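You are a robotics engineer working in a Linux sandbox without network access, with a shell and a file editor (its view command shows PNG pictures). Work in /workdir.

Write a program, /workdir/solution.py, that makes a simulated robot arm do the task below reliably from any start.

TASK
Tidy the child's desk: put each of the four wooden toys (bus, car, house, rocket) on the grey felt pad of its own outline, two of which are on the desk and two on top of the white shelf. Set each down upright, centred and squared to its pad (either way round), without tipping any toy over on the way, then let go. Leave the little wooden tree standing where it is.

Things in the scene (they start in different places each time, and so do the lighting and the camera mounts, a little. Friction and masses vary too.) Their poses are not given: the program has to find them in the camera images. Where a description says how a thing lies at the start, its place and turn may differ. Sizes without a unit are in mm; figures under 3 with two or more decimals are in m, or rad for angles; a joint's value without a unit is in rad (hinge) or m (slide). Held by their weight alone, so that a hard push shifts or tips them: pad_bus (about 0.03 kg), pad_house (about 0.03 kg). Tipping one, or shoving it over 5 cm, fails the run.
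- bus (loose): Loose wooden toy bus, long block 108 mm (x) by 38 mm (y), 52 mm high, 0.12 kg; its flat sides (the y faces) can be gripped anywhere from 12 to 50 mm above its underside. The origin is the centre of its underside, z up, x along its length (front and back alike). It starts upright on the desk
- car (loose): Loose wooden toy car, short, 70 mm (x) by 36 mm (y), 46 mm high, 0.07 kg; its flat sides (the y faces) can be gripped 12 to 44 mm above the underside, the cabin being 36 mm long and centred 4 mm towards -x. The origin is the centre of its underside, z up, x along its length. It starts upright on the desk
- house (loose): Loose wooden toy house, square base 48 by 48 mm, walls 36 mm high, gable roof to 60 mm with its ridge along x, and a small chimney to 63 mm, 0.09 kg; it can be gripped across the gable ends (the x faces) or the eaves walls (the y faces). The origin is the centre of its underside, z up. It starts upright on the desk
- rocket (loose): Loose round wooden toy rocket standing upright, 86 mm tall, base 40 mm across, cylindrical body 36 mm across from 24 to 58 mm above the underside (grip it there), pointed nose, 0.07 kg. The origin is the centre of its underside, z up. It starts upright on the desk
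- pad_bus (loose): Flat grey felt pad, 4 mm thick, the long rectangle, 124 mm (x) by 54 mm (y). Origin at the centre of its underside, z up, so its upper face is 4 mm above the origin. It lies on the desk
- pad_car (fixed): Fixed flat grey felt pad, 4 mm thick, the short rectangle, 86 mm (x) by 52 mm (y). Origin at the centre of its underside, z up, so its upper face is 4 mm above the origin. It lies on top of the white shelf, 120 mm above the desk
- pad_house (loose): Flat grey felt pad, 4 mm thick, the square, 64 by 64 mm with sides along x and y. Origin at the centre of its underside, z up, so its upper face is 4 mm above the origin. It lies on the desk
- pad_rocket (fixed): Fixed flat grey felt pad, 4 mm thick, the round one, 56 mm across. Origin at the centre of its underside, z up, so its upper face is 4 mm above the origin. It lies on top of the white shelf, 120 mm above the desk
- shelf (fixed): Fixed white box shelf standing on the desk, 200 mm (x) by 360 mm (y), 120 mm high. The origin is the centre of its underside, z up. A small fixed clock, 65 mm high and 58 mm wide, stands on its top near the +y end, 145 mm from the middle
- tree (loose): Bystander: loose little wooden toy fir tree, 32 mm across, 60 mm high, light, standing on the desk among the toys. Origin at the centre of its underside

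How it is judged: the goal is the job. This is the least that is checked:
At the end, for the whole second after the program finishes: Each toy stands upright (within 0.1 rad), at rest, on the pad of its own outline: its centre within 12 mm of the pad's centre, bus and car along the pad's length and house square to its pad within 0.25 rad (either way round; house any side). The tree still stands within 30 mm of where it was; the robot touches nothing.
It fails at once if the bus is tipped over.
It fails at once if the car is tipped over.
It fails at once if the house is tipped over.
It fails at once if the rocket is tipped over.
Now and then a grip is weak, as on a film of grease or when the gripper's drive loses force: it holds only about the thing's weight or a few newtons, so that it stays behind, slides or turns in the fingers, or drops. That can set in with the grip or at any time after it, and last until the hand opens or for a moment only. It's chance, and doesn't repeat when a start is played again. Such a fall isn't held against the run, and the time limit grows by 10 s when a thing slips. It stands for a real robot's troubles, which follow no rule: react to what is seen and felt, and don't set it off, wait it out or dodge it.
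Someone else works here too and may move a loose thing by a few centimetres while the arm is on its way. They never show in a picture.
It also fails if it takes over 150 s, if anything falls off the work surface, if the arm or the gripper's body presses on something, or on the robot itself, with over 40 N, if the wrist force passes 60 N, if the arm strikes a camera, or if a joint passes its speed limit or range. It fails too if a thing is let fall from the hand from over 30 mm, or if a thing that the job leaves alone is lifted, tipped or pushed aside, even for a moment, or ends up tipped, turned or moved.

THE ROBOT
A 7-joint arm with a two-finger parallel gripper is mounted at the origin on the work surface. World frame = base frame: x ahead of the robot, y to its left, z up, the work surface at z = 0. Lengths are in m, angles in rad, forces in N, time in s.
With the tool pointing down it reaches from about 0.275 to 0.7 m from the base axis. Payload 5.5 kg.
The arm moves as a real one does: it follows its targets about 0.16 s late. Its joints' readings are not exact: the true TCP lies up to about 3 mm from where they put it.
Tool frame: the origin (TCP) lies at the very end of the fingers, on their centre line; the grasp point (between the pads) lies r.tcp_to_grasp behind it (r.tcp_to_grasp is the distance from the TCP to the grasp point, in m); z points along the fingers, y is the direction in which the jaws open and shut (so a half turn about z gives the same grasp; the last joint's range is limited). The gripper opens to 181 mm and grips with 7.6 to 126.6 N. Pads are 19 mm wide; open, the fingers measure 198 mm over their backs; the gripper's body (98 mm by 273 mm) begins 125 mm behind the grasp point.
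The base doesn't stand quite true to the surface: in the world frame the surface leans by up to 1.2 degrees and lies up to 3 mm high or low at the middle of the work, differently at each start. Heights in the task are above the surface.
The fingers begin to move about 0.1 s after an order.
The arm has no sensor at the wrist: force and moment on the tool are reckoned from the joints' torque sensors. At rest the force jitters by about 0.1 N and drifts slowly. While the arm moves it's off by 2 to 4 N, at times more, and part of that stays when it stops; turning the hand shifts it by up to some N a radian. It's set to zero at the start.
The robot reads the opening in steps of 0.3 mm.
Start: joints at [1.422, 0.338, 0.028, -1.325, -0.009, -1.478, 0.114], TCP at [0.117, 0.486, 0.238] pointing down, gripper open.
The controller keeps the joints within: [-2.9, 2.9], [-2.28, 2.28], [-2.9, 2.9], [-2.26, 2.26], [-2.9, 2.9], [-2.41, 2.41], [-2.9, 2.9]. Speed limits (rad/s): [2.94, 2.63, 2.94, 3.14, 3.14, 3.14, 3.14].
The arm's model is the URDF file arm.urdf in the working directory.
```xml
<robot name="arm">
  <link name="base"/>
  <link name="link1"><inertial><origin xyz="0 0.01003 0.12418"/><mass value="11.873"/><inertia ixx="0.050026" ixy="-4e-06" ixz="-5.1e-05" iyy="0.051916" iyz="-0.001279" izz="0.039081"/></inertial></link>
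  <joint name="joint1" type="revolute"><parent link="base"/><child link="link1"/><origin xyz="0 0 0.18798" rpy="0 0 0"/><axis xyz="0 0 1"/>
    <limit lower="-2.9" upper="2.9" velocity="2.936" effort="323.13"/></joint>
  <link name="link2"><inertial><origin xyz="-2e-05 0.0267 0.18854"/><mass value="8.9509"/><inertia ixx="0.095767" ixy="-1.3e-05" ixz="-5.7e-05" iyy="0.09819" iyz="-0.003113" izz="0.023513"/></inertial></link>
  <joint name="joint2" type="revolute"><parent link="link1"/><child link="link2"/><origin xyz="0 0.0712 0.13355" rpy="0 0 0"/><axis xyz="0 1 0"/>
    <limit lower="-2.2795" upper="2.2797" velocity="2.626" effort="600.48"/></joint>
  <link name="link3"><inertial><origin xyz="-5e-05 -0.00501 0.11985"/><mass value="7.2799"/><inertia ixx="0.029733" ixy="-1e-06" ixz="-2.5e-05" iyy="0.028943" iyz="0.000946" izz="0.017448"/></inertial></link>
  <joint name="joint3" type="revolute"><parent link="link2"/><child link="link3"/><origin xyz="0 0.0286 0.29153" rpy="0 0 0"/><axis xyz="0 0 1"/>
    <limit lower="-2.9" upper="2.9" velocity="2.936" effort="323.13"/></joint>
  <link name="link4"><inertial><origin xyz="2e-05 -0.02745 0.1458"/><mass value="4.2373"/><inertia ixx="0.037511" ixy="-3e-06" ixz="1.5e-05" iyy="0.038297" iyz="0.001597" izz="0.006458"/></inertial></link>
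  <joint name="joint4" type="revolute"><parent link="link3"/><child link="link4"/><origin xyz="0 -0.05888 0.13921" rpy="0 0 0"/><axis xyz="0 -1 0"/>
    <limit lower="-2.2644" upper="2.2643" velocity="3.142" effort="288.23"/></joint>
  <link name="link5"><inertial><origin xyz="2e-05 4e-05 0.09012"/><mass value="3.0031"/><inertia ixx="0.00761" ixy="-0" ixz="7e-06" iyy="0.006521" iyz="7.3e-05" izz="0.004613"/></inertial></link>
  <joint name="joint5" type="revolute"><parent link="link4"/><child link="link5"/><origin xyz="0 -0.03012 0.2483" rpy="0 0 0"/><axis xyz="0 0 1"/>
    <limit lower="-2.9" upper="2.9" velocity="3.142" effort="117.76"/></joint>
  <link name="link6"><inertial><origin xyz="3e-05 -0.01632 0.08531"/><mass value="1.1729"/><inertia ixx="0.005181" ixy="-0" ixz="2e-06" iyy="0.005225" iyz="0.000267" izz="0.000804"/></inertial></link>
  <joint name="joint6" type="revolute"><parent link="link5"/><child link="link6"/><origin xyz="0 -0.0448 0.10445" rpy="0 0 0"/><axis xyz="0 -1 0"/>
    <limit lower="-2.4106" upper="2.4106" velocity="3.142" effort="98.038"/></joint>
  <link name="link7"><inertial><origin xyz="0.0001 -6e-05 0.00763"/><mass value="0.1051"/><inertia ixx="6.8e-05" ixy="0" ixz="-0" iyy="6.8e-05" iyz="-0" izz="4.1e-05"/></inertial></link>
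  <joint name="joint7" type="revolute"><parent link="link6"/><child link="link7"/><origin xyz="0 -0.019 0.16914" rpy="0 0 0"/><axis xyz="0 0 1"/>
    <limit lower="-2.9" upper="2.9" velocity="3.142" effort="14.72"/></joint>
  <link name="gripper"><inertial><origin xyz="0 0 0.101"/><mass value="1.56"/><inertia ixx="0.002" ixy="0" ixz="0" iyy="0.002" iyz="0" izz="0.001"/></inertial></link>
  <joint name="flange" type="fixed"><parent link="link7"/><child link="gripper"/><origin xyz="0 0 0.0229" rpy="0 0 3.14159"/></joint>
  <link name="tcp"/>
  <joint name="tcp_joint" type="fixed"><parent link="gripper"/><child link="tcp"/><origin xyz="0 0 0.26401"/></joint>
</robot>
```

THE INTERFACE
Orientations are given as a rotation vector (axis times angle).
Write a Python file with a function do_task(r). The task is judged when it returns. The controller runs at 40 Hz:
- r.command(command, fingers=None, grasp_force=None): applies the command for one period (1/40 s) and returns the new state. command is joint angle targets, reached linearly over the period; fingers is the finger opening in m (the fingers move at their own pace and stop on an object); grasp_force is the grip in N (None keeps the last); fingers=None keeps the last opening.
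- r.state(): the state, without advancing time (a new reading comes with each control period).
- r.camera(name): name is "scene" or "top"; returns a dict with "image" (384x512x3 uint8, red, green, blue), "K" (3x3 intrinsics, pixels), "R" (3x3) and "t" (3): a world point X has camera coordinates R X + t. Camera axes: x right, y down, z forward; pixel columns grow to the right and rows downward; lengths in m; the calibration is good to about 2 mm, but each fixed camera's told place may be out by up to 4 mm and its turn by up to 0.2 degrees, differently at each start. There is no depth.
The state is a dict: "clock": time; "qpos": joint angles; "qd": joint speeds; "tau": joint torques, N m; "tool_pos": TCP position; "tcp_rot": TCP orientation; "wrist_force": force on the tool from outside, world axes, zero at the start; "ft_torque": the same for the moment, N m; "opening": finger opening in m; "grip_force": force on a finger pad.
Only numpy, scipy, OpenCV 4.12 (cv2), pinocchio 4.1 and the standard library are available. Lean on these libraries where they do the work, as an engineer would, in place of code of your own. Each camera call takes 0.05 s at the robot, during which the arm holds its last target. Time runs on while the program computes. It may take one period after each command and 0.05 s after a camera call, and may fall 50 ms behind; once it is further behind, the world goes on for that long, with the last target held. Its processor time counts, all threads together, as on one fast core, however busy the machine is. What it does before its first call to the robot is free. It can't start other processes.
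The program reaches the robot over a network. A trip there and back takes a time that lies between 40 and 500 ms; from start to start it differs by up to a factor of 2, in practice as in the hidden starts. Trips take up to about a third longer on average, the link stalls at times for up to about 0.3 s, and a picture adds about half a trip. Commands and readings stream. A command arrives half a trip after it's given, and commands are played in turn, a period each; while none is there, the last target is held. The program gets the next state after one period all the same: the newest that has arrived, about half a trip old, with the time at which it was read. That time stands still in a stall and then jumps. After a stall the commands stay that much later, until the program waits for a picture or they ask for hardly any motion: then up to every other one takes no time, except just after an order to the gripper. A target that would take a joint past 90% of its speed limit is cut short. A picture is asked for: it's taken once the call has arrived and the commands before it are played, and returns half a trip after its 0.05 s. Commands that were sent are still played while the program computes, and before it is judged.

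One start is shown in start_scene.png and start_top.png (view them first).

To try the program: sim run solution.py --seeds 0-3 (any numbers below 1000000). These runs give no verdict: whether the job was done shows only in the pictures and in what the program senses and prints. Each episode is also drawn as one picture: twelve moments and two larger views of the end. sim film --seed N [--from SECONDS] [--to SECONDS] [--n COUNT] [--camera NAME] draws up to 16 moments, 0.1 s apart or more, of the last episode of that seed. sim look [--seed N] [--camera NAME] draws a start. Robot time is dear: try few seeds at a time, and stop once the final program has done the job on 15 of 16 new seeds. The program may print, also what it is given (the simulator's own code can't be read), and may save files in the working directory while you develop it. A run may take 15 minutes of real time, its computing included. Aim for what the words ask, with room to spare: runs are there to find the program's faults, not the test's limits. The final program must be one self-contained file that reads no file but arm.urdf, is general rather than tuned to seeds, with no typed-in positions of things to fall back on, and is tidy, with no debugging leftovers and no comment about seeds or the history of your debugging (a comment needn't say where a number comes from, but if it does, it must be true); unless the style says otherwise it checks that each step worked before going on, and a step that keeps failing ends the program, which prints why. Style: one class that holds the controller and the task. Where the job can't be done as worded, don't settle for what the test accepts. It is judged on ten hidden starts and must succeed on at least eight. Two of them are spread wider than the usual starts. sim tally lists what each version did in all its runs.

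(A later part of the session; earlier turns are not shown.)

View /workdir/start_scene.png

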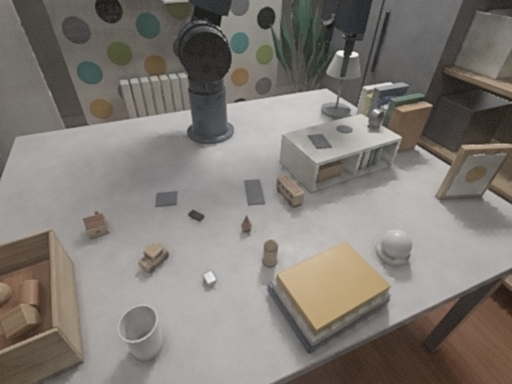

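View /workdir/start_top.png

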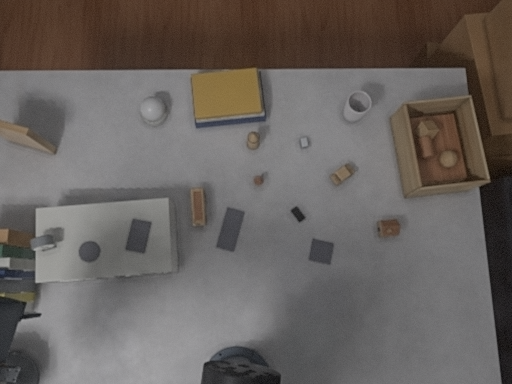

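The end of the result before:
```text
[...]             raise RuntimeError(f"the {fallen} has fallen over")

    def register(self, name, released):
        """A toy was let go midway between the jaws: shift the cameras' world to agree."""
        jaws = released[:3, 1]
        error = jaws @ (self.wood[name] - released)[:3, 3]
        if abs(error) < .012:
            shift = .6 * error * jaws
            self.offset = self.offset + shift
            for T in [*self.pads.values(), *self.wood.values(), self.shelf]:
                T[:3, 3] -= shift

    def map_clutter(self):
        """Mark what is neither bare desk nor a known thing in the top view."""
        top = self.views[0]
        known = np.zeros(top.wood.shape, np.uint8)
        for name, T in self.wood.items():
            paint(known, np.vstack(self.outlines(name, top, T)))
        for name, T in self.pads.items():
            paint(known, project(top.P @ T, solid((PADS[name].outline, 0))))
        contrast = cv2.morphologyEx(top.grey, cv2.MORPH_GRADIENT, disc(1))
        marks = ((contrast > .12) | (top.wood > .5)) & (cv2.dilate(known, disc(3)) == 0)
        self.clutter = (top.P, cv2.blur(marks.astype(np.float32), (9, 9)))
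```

```bash
cd /workdir; export OMP_NUM_THREADS=1 OPENBLAS_NUM_THREADS=1; python3 - <<'E'
import sys; sys.path[:0]=['dev']
from ed import Ed
e=Ed()
e.rep("def paint(image, polygon, value=1):","def paint(image, polygon):"); e.rep("np.int32), value, shift=4","np.int32), 1, shift=4")
e.rep("""# tip: fingertip height for the grasp; grips: (hand yaw on the toy, width, penalty).""",
"""# tip: fingertip height for the grasp; grips: (hand yaw on the toy, shift from its centre,
# width, penalty), where gripping a vehicle by its ends is a last resort.""")
e.rep(""" tip=.024, shifts=(0, -.012, .012, -.024, .024),
        grips=[(0, .038, 0), (np.pi / 2, .108, .014)]),""",""" tip=.024,
        grips=[(0, x, .038, abs(x) / 4) for x in (0, -.012, .012, -.024, .024)]
        + [(np.pi / 2, 0, .108, .014)]),""")
e.rep(""" tip=.018, shifts=(0, -.008, .008),
        grips=[(0, .036, 0), (np.pi / 2, .070, .016)]),""",""" tip=.018,
        grips=[(0, x, .036, abs(x) / 4) for x in (0, -.008, .008)]
        + [(np.pi / 2, 0, .070, .016)]),""")
e.rep(""" tip=.020, shifts=(0,),
        grips=[(0, .048, .002), (np.pi / 2, .048, 0)]),""",""" tip=.020,
        grips=[(0, 0, .048, .002), (np.pi / 2, 0, .048, 0)]),""")
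e.rep(""" tip=.033, shifts=(0,),
        grips=[(k * np.pi / 12, .036, 0)""",""" tip=.033,
        grips=[(k * np.pi / 12, 0, .036, 0)""")
e.rep("""        for (yaw, width, penalty), spare, shift in itertools.product(
                toy.grips, (.013, .010, .007), toy.shifts):""","""        for (yaw, shift, width, penalty), spare in itertools.product(toy.grips, (.013, .010, .007)):""")
e.rep("""            clearance, cost = self.room(T, width + 2 * spare, obstacles)
            cost += penalty + .25 * abs(shift) + .0005 * abs(self.coordinates(T)[3])
            if clearance > MIN_CLEARANCE and (penalty < .01 or shift == 0):
                plans.append(SimpleNamespace(hand=T, width=width, opening=width + 2 * spare,
                                             merit=min(clearance, spare + .004) + .2 * spare - cost))
""","""            merit = self.room(T, width, spare, obstacles)
            if merit is not None:
                merit -= penalty + .0005 * abs(self.coordinates(T)[3])
                plans.append(SimpleNamespace(hand=T, width=width, opening=width + 2 * spare,
                                             merit=merit))
""")
e.rep("""            clearance, cost = self.room(T, width + 2 * spare, obstacles)
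            cost += .002 * abs(twist - self.target[3])
            if clearance > MIN_CLEARANCE and abs(twist) < MAX_TWIST:
                plans.append(SimpleNamespace(hand=T, opening=width + 2 * spare,
                                             merit=min(clearance, spare + .004) + .2 * spare - cost))
""","""            merit = self.room(T, width, spare, obstacles)
            if merit is not None and abs(twist) < MAX_TWIST:
                merit -= .002 * abs(twist - self.target[3])
                plans.append(SimpleNamespace(hand=T, opening=width + 2 * spare, merit=merit))
""")
e.span("    def room(self","        body = rim(BODY",'''    def room(self, T, width, spare, obstacles):
        """Merit of a hand pose with the fingers `spare` off a toy's sides; None if it is blocked.

        It grows with the clearance on both sides of a finger and falls with clutter under it.
        """
        finger = rim(rectangle(FINGER_WIDTH, FINGER_THICKNESS), .005)[0]
        aside = np.array([0, (width + FINGER_THICKNESS) / 2 + spare, 0])
        tips = np.vstack([finger + aside, finger - aside])
''')
e.rep("""        P, clutter = self.clutter
""","""        if clearance < MIN_CLEARANCE:
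            return None
        P, clutter = self.clutter
""")
e.rep("return clearance, .012 * marks","return min(clearance, spare + .004) + .2 * spare - .012 * marks")
e.rep("""        solids = [prism(finger + [0, side * (opening + FINGER_THICKNESS) / 2], -BODY_ABOVE_TIP, .004)
                  for side in (-1, 1)]
""","""        aside = (opening + FINGER_THICKNESS) / 2
        solids = [prism(finger + [0, y], -BODY_ABOVE_TIP, .004) for y in (-aside, aside)]
""")
e.rep("square = [cv2.warpAffine(f, warp, f.shape[:2]) @ turn.astype(np.float32) for f in fields]","square = [cv2.warpAffine(f, warp, f.shape[:2]) @ np.float32(turn) for f in fields]")
e.rep("        return fits\n","")
e.rep("""        for self.opening in np.linspace(now, opening, int(abs(opening - now) / (.07 * DT)) + 2):
""","""        for value in np.linspace(now, opening, int(abs(opening - now) / (FINGER_SPEED * DT)) + 2):
            self.opening = value
""")
e.rep("SQUEEZE = .008 ","FINGER_SPEED = .07\nSQUEEZE = .008 ")
e.rep("""        merits = {}
        for name in sorted(names, key=lambda n: (1, -self.pads[n][1, 3]) if PADS[n].level else (0, 0)):
""","""        desk = [name for name in names if PADS[name].level == 0]
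        shelf = sorted(set(names) - set(desk), key=lambda name: -self.pads[name][1, 3])
        merits = {}
        for name in desk + shelf:
""")
e.rep("""        self.held = None              # name, width and pose in the hand of the gripped toy""","""        self.held = None              # the gripped toy: see pick()""")
e.rep("""    def run(self):
        self.first_survey()
""","""    def report(self, tree):
        \"\"\"Print how the toys stand, and how far the tree is from its first pose.\"\"\"
        offsets = []
        for name in TOYS:
            toy, pad = self.wood[name], self.pads[name]
            turn = wrap(yaw_of(toy) - yaw_of(pad), WOOD[name].period) * (name != "rocket")
            offsets.append(f"{name} {1000 * np.hypot(*(toy - pad)[:2, 3]):.1f} mm {abs(turn):.2f} rad")
        print("all four toys stand on their pads, off by:", ", ".join(offsets))
        if tree is not None and "tree" in self.wood:
            shift = (self.wood["tree"] - tree)[:2, 3] + self.offset[:2]
            print(f"the tree stands {1000 * np.hypot(*shift):.0f} mm from where it was")
        else:
            print("the tree could not be checked")

    def run(self):
        self.first_survey()
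        tree = self.wood["tree"].copy() if "tree" in self.wood else None
""")
e.rep("""            offsets.append(f"{name} {1000 * np.hypot(*(toy - pad)[:2, 3]):.1f} mm {abs(turn):.2f} rad")""","""            distance = np.hypot(*(toy - pad)[:2, 3])
            offsets.append(f"{name} {1000 * distance:.1f} mm {abs(turn):.2f} rad")""")
e.rep("""            elif not missing:
                return
""","""            elif not missing:
                self.report(tree)
                return
""")
e.rep("""        print("all four toys stand on their pads")
""","")
e.save()
s=open('dev/mk.py').read()
s=s.replace("s=open('solution.py').read()","s=open('solution.py').read().replace('if name in TOYS else .5)}\\n','if name in TOYS else .5)}\\n        return fits\\n')")
open('dev/mk.py','w').write(s)
E
awk 'length>100{print FNR": "length}' solution.py; md5sum solution.py; sim run solution.py --seeds 100-103
```

```text
e52387663f93bccd01f73a3d2dab1fa7  solution.py
seed 100: ran (74.79 s, 3.77 s of it while the program computed)
  peaks (forces smoothed over 0.04 s; joint_speed as a share of its limit): {'wrist_N': 31.51, 'joint_speed': 0.54}
  printed:
    all four toys stand on their pads, off by: bus 2.8 mm 0.03 rad, house 3.5 mm 0.02 rad, car 1.2 mm 0.07 rad, rocket 1.1 mm 0.00 rad
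    the tree stands 0 mm from where it was
seed 101: ran (89.95 s, 4.37 s of it while the program computed)
  peaks (forces smoothed over 0.04 s; joint_speed as a share of its limit): {'wrist_N': 30.82, 'joint_speed': 0.49}
  printed:
    the rocket slipped on being lifted
    all four toys stand on their pads, off by: bus 1.4 mm 0.00 rad, house 0.5 mm 0.03 rad, car 1.1 mm 0.03 rad, rocket 1.9 mm 0.00 rad
    the tree stands 1 mm from where it was
seed 102: ran (72.82 s, 4.43 s of it while the program computed)
  peaks (forces smoothed over 0.04 s; joint_speed as a share of its limit): {'wrist_N': 31.57, 'joint_speed': 0.47}; upsets: ['bus was moved 26 mm at 4.2 s']
  printed:
    the bus has been moved
    all four toys stand on their pads, off by: bus 0.7 mm 0.01 rad, house 0.9 mm 0.04 rad, car 1.9 mm 0.03 rad, rocket 1.9 mm 0.00 rad
    the tree stands 0 mm from where it was
seed 103: ran (86.93 s, 4.62 s of it while the program computed)
  peaks (forces smoothed over 0.04 s; joint_speed as a share of its limit): {'wrist_N': 29.91, 'joint_speed': 0.43}; upsets: ['bus was moved 18 mm at 4.4 s']
  printed:
    the bus has been moved
    the grip on the car is weak
    all four toys stand on their pads, off by: bus 3.4 mm 0.00 rad, house 0.8 mm 0.03 rad, car 1.6 mm 0.04 rad, rocket 1.7 mm 0.00 rad
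    the tree stands 0 mm from where it was
seed 100 drawn, picture: /workdir/pics/film_46_100.png
seed 101 drawn, picture: /workdir/pics/film_46_101.png
seed 102 drawn, picture: /workdir/pics/film_46_102.png
seed 103 drawn, picture: /workdir/pics/film_46_103.png
4 run
```

View /workdir/pics/film_46_101.png

```bash
cd /workdir; sim run solution.py --seeds 104-107; sim run solution.py --seeds 108-111
```

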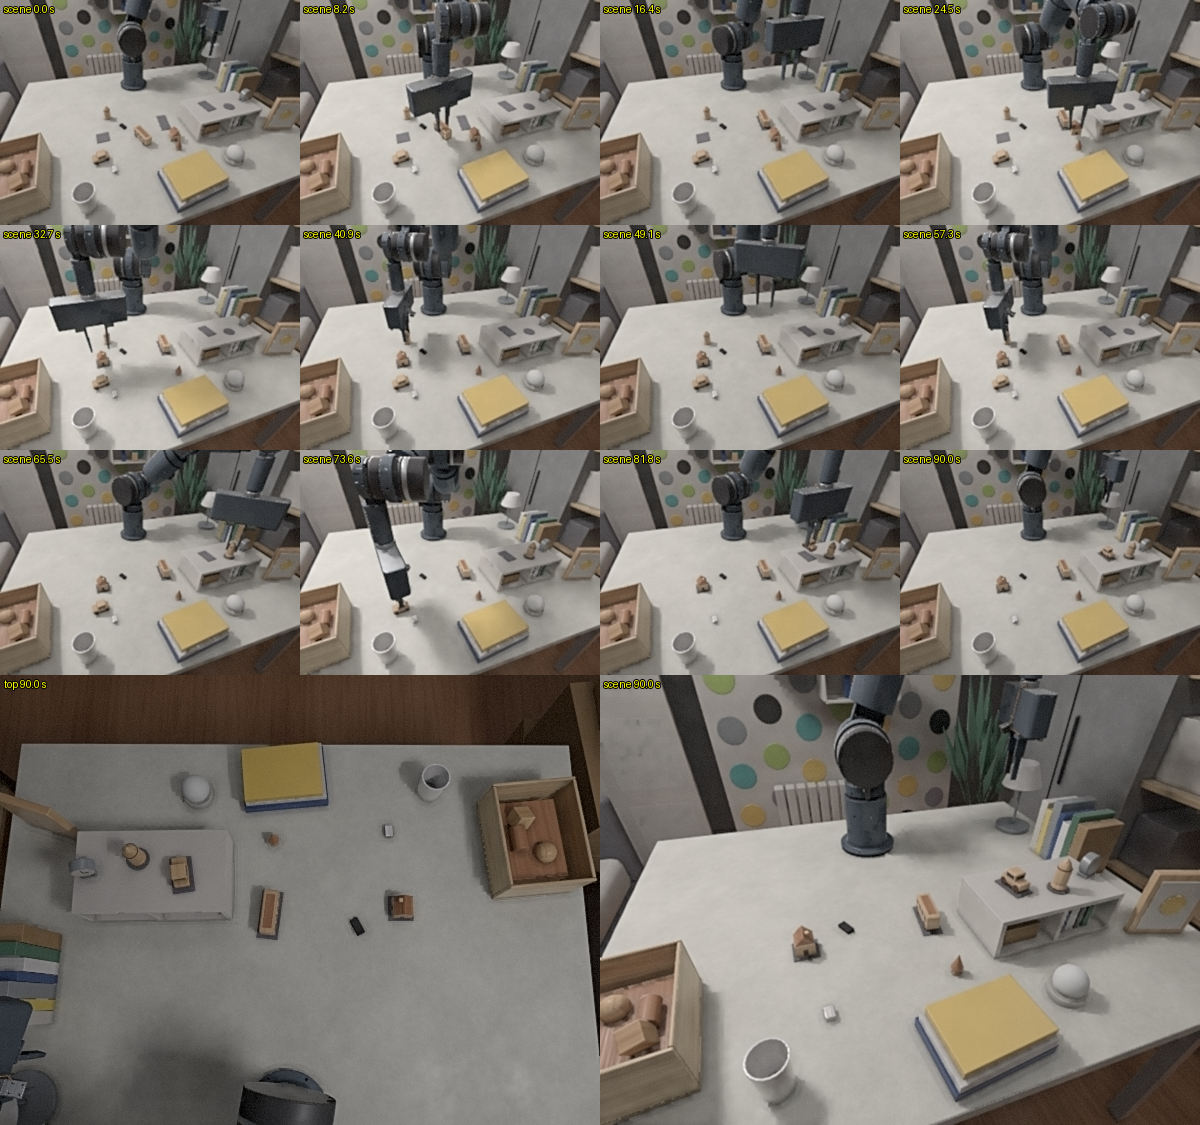

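```text
seed 104: ran (71.16 s, 4.19 s of it while the program computed)
  peaks (forces smoothed over 0.04 s; joint_speed as a share of its limit): {'wrist_N': 30.13, 'joint_speed': 0.54}
  printed:
    all four toys stand on their pads, off by: bus 1.2 mm 0.01 rad, house 0.8 mm 0.04 rad, car 0.7 mm 0.03 rad, rocket 2.7 mm 0.00 rad
    the tree stands 0 mm from where it was
seed 105: ran (76.93 s, 4.26 s of it while the program computed)
  peaks (forces smoothed over 0.04 s; joint_speed as a share of its limit): {'wrist_N': 27.6, 'joint_speed': 0.43}; upsets: ['bus was moved 29 mm at 4.4 s']
  printed:
    the bus has been moved
    all four toys stand on their pads, off by: bus 0.3 mm 0.01 rad, house 2.4 mm 0.00 rad, car 1.7 mm 0.04 rad, rocket 1.8 mm 0.00 rad
    the tree stands 0 mm from where it was
seed 106: ran (72.25 s, 3.78 s of it while the program computed)
  peaks (forces smoothed over 0.04 s; joint_speed as a share of its limit): {'wrist_N': 26.54, 'joint_speed': 0.54}
  printed:
    all four toys stand on their pads, off by: bus 5.8 mm 0.02 rad, house 0.4 mm 0.02 rad, car 5.7 mm 0.05 rad, rocket 2.7 mm 0.00 rad
    the tree stands 0 mm from where it was
seed 107: ran (73.4 s, 3.92 s of it while the program computed)
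  peaks (forces smoothed over 0.04 s; joint_speed as a share of its limit): {'wrist_N': 29.59, 'joint_speed': 0.42}
  printed:
    all four toys stand on their pads, off by: bus 2.7 mm 0.00 rad, house 3.6 mm 0.02 rad, car 0.9 mm 0.05 rad, rocket 3.2 mm 0.00 rad
    the tree stands 0 mm from where it was
seed 104 drawn, picture: /workdir/pics/film_50_104.png
seed 105 drawn, picture: /workdir/pics/film_50_105.png
seed 106 drawn, picture: /workdir/pics/film_50_106.png
seed 107 drawn, picture: /workdir/pics/film_50_107.png
4 run
seed 108: ran (74.23 s, 3.67 s of it while the program computed)
  peaks (forces smoothed over 0.04 s; joint_speed as a share of its limit): {'wrist_N': 32.14, 'joint_speed': 0.43}; upsets: ['bus was moved 27 mm at 3.7 s']
  printed:
    the bus has been moved
    all four toys stand on their pads, off by: bus 4.0 mm 0.01 rad, house 2.7 mm 0.02 rad, car 2.0 mm 0.03 rad, rocket 4.4 mm 0.00 rad
    the tree stands 0 mm from where it was
seed 109: ran (72.73 s, 3.67 s of it while the program computed)
  peaks (forces smoothed over 0.04 s; joint_speed as a share of its limit): {'wrist_N': 28.0, 'joint_speed': 0.43}
  printed:
    all four toys stand on their pads, off by: bus 2.2 mm 0.01 rad, house 2.3 mm 0.02 rad, car 2.6 mm 0.02 rad, rocket 2.6 mm 0.00 rad
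    the tree stands 0 mm from where it was
seed 110: ran (94.16 s, 5.2 s of it while the program computed)
  peaks (forces smoothed over 0.04 s; joint_speed as a share of its limit): {'wrist_N': 27.34, 'joint_speed': 0.54}
  printed:
    the grip on the bus is weak
    the grip on the rocket is weak
    all four toys stand on their pads, off by: bus 1.0 mm 0.01 rad, house 3.8 mm 0.02 rad, car 6.0 mm 0.01 rad, rocket 2.0 mm 0.00 rad
    the tree stands 0 mm from where it was
seed 111: ran (75.99 s, 4.04 s of it while the program computed)
  peaks (forces smoothed over 0.04 s; joint_speed as a share of its limit): {'wrist_N': 27.95, 'joint_speed': 0.54}
  printed:
    all four toys stand on their pads, off by: bus 3.7 mm 0.00 rad, house 2.2 mm 0.03 rad, car 1.4 mm 0.02 rad, rocket 4.8 mm 0.00 rad
    the tree stands 0 mm from where it was
seed 108 drawn, picture: /workdir/pics/film_54_108.png
seed 109 drawn, picture: /workdir/pics/film_54_109.png
seed 110 drawn, picture: /workdir/pics/film_54_110.png
seed 111 drawn, picture: /workdir/pics/film_54_111.png
4 run
```

```bash
cd /workdir; sim run solution.py --seeds 112-115; python3 - <<'E'
import cv2,glob,numpy as np
t=[]
for s in range(100,116):
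    im=cv2.imread(glob.glob(f'pics/film_*_{s}.png')[0])
    r=np.hstack([im[675+120:675+340,30:500],im[675+140:675+360,690:1160]]).copy(); cv2.putText(r,str(s),(5,210),0,.7,(0,0,255),2); t.append(r)
cv2.imwrite('dev/m.png',np.vstack([np.hstack(t[i:i+2]) for i in range(0,16,2)]))
E
md5sum solution.py; sim tally
```

View /workdir/dev/m.png

```text
seed 112: ran (74.97 s, 3.85 s of it while the program computed)
  peaks (forces smoothed over 0.04 s; joint_speed as a share of its limit): {'wrist_N': 29.87, 'joint_speed': 0.45}
  printed:
    all four toys stand on their pads, off by: bus 1.0 mm 0.00 rad, house 1.3 mm 0.00 rad, car 1.4 mm 0.00 rad, rocket 1.2 mm 0.00 rad
    the tree stands 0 mm from where it was
seed 113: ran (75.4 s, 3.7 s of it while the program computed)
  peaks (forces smoothed over 0.04 s; joint_speed as a share of its limit): {'wrist_N': 27.91, 'joint_speed': 0.53}
  printed:
    all four toys stand on their pads, off by: bus 0.1 mm 0.04 rad, house 0.6 mm 0.02 rad, car 1.6 mm 0.03 rad, rocket 3.1 mm 0.00 rad
    the tree stands 0 mm from where it was
seed 114: ran (77.38 s, 3.73 s of it while the program computed)
  peaks (forces smoothed over 0.04 s; joint_speed as a share of its limit): {'wrist_N': 29.16, 'joint_speed': 0.54}
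  printed:
    all four toys stand on their pads, off by: bus 2.5 mm 0.04 rad, house 2.2 mm 0.01 rad, car 3.8 mm 0.02 rad, rocket 0.4 mm 0.00 rad
    the tree stands 0 mm from where it was
seed 115: ran (74.51 s, 3.66 s of it while the program computed)
  peaks (forces smoothed over 0.04 s; joint_speed as a share of its limit): {'wrist_N': 29.89, 'joint_speed': 0.42}
  printed:
    all four toys stand on their pads, off by: bus 3.0 mm 0.01 rad, house 1.8 mm 0.04 rad, car 2.1 mm 0.04 rad, rocket 1.9 mm 0.00 rad
    the tree stands 0 mm from where it was
seed 112 drawn, picture: /workdir/pics/film_58_112.png
seed 113 drawn, picture: /workdir/pics/film_58_113.png
seed 114 drawn, picture: /workdir/pics/film_58_114.png
seed 115 drawn, picture: /workdir/pics/film_58_115.png
4 run
e52387663f93bccd01f73a3d2dab1fa7  solution.py
version 1, dev/probe.py: 2 runs, on seeds 0-1; peak wrist force 0 N, highest fall 0 mm, largest shift of a thing to be left alone 0 mm
version 2, dev/snap.py: 14 runs, on seeds 2-15; peak wrist force 0 N, highest fall 0 mm, largest shift of a thing to be left alone 0 mm
version 3, dev/probe2.py: 1 runs, on seeds 1; peak wrist force 61 N, highest fall 0 mm, largest shift of a thing to be left alone 0 mm
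version 4, dev/probe2.py: 1 runs, on seeds 1; peak wrist force 25 N, highest fall 0 mm, largest shift of a thing to be left alone 0 mm
version 5, dev/traced.py: 2 runs, on seeds 0-1; peak wrist force 31 N, highest fall 1 mm, largest shift of a thing to be left alone 0 mm
version 6, dev/traced.py: 4 runs, on seeds 1-4; peak wrist force 32 N, highest fall 58 mm, largest shift of a thing to be left alone 0 mm
version 7, dev/traced.py: 4 runs, on seeds 1-2,4-5; peak wrist force 32 N, highest fall 0 mm, largest shift of a thing to be left alone 0 mm
version 8, dev/traced.py: 8 runs, on seeds 6-9,21,26-27,32; peak wrist force 32 N, highest fall 0 mm, largest shift of a thing to be left alone 0 mm
version 9, dev/traced.py: 2 runs, on seeds 27,31; peak wrist force 32 N, highest fall 0 mm, largest shift of a thing to be left alone 0 mm
version 10, dev/traced.py: 2 runs, on seeds 20,22; peak wrist force 50 N, highest fall 146 mm, largest shift of a thing to be left alone 22 mm
version 11, dev/traced.py: 2 runs, on seeds 12,35; peak wrist force 31 N, highest fall 6 mm, largest shift of a thing to be left alone 0 mm
version 12, solution.py as it stands: 16 runs, on seeds 100-115; peak wrist force 32 N, highest fall 0 mm, largest shift of a thing to be left alone 0 mm
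```

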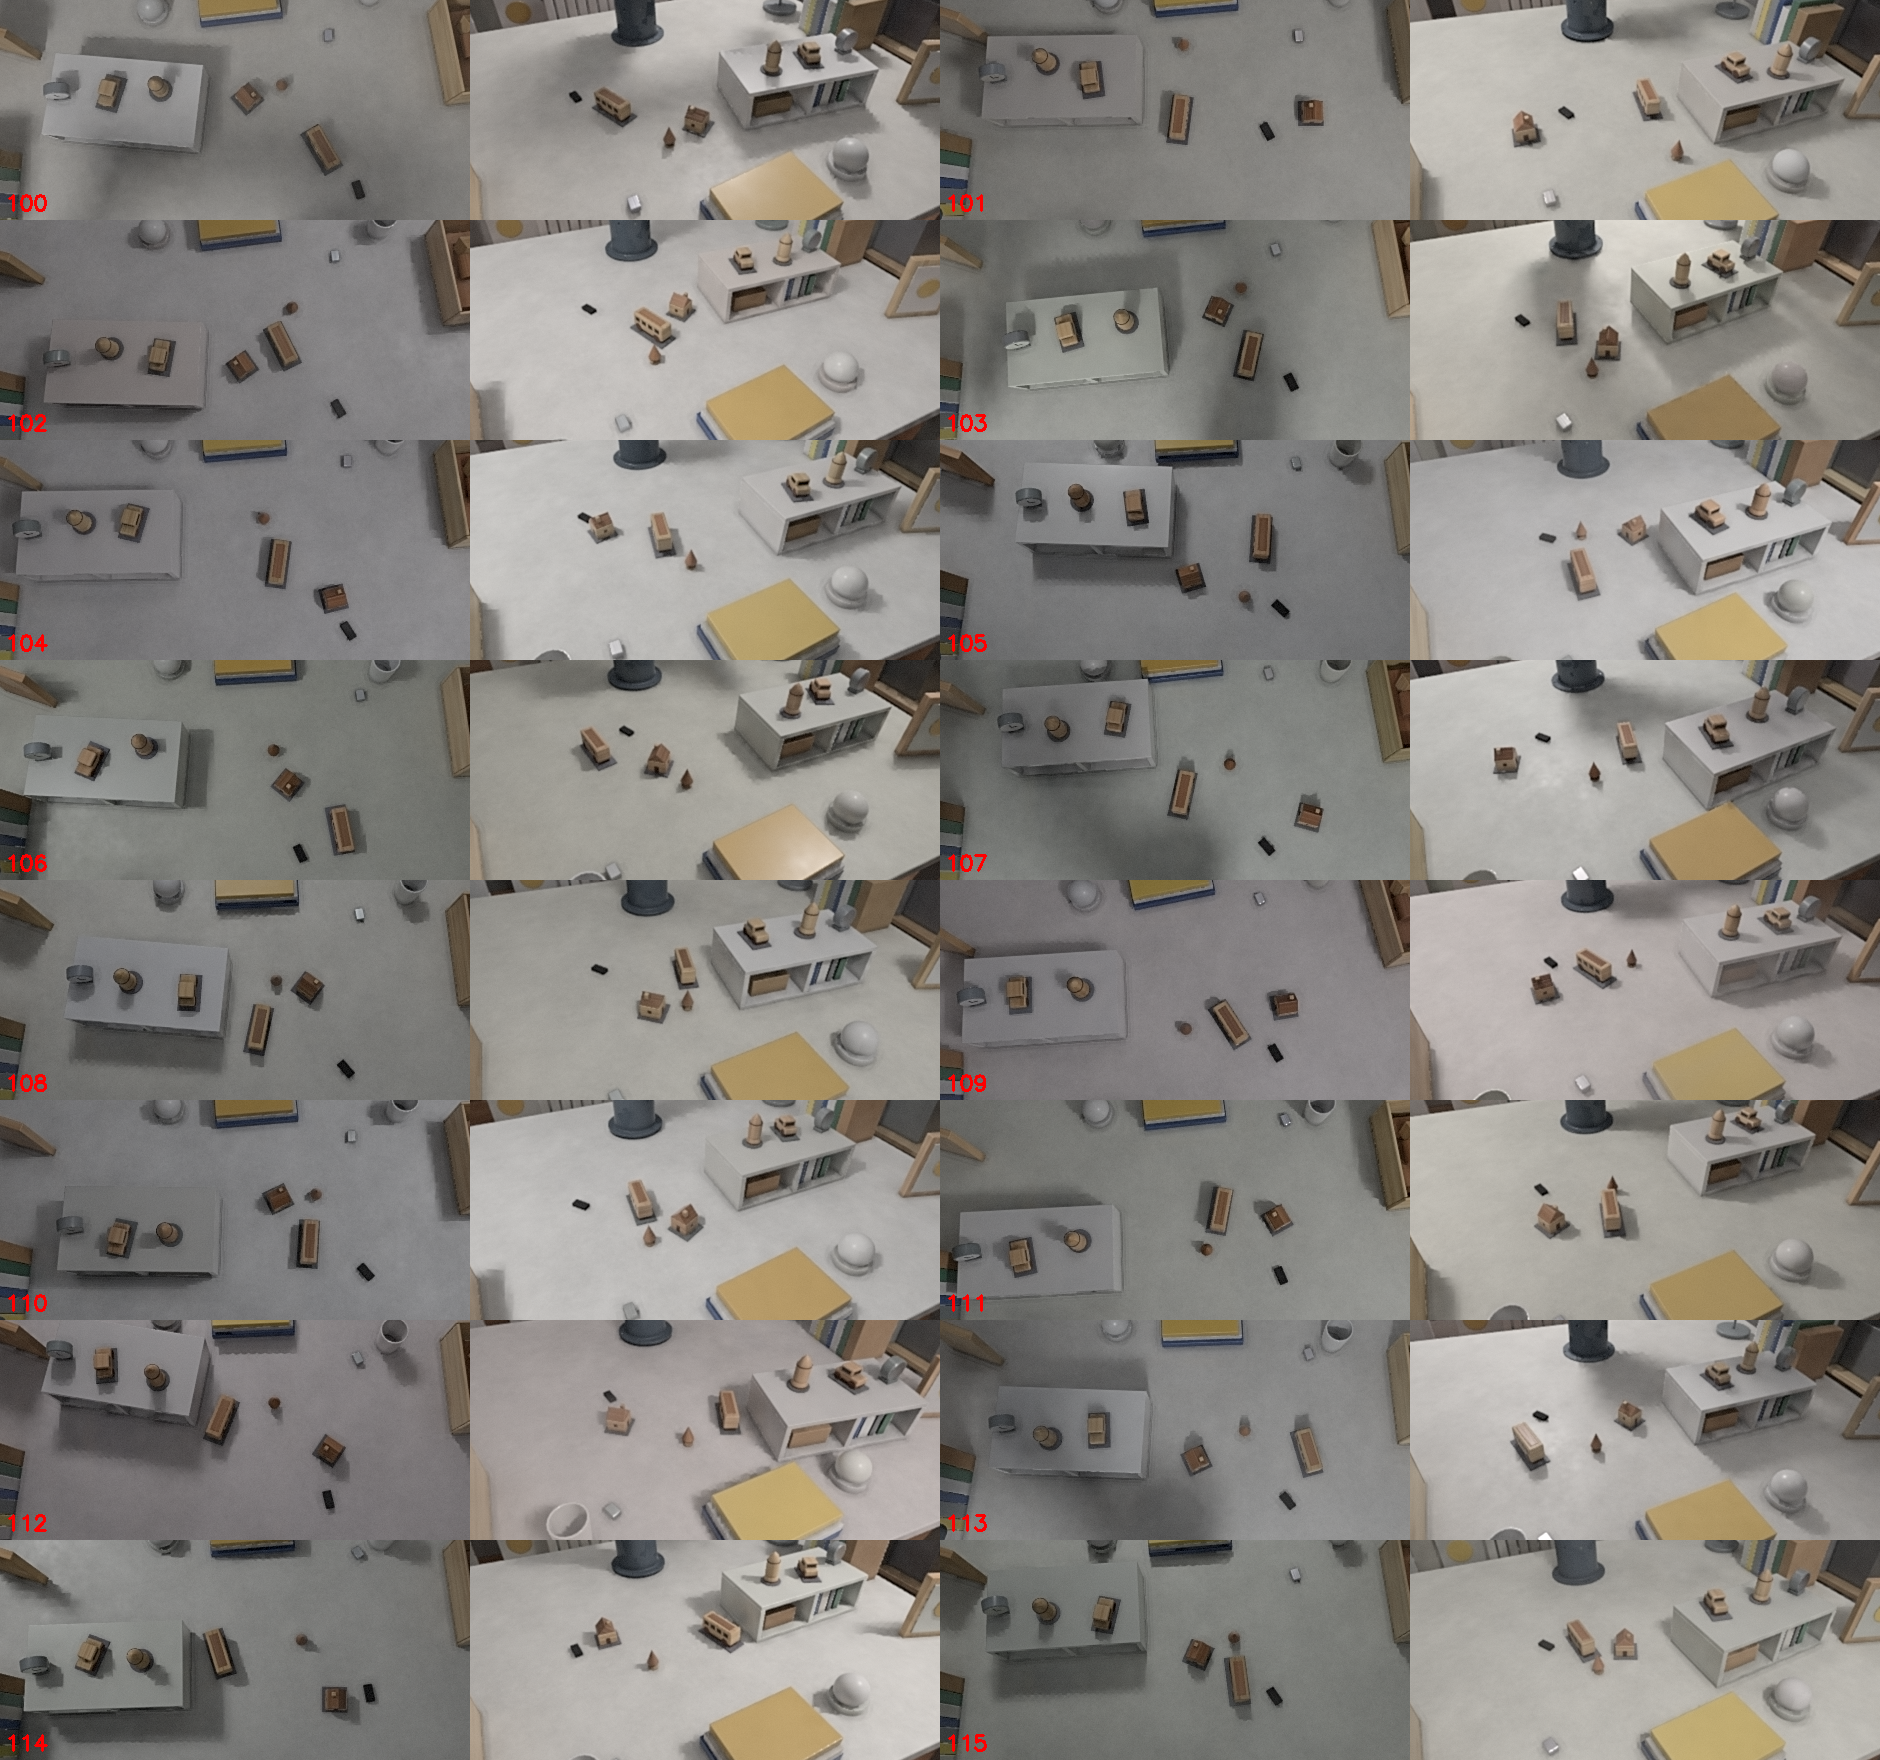

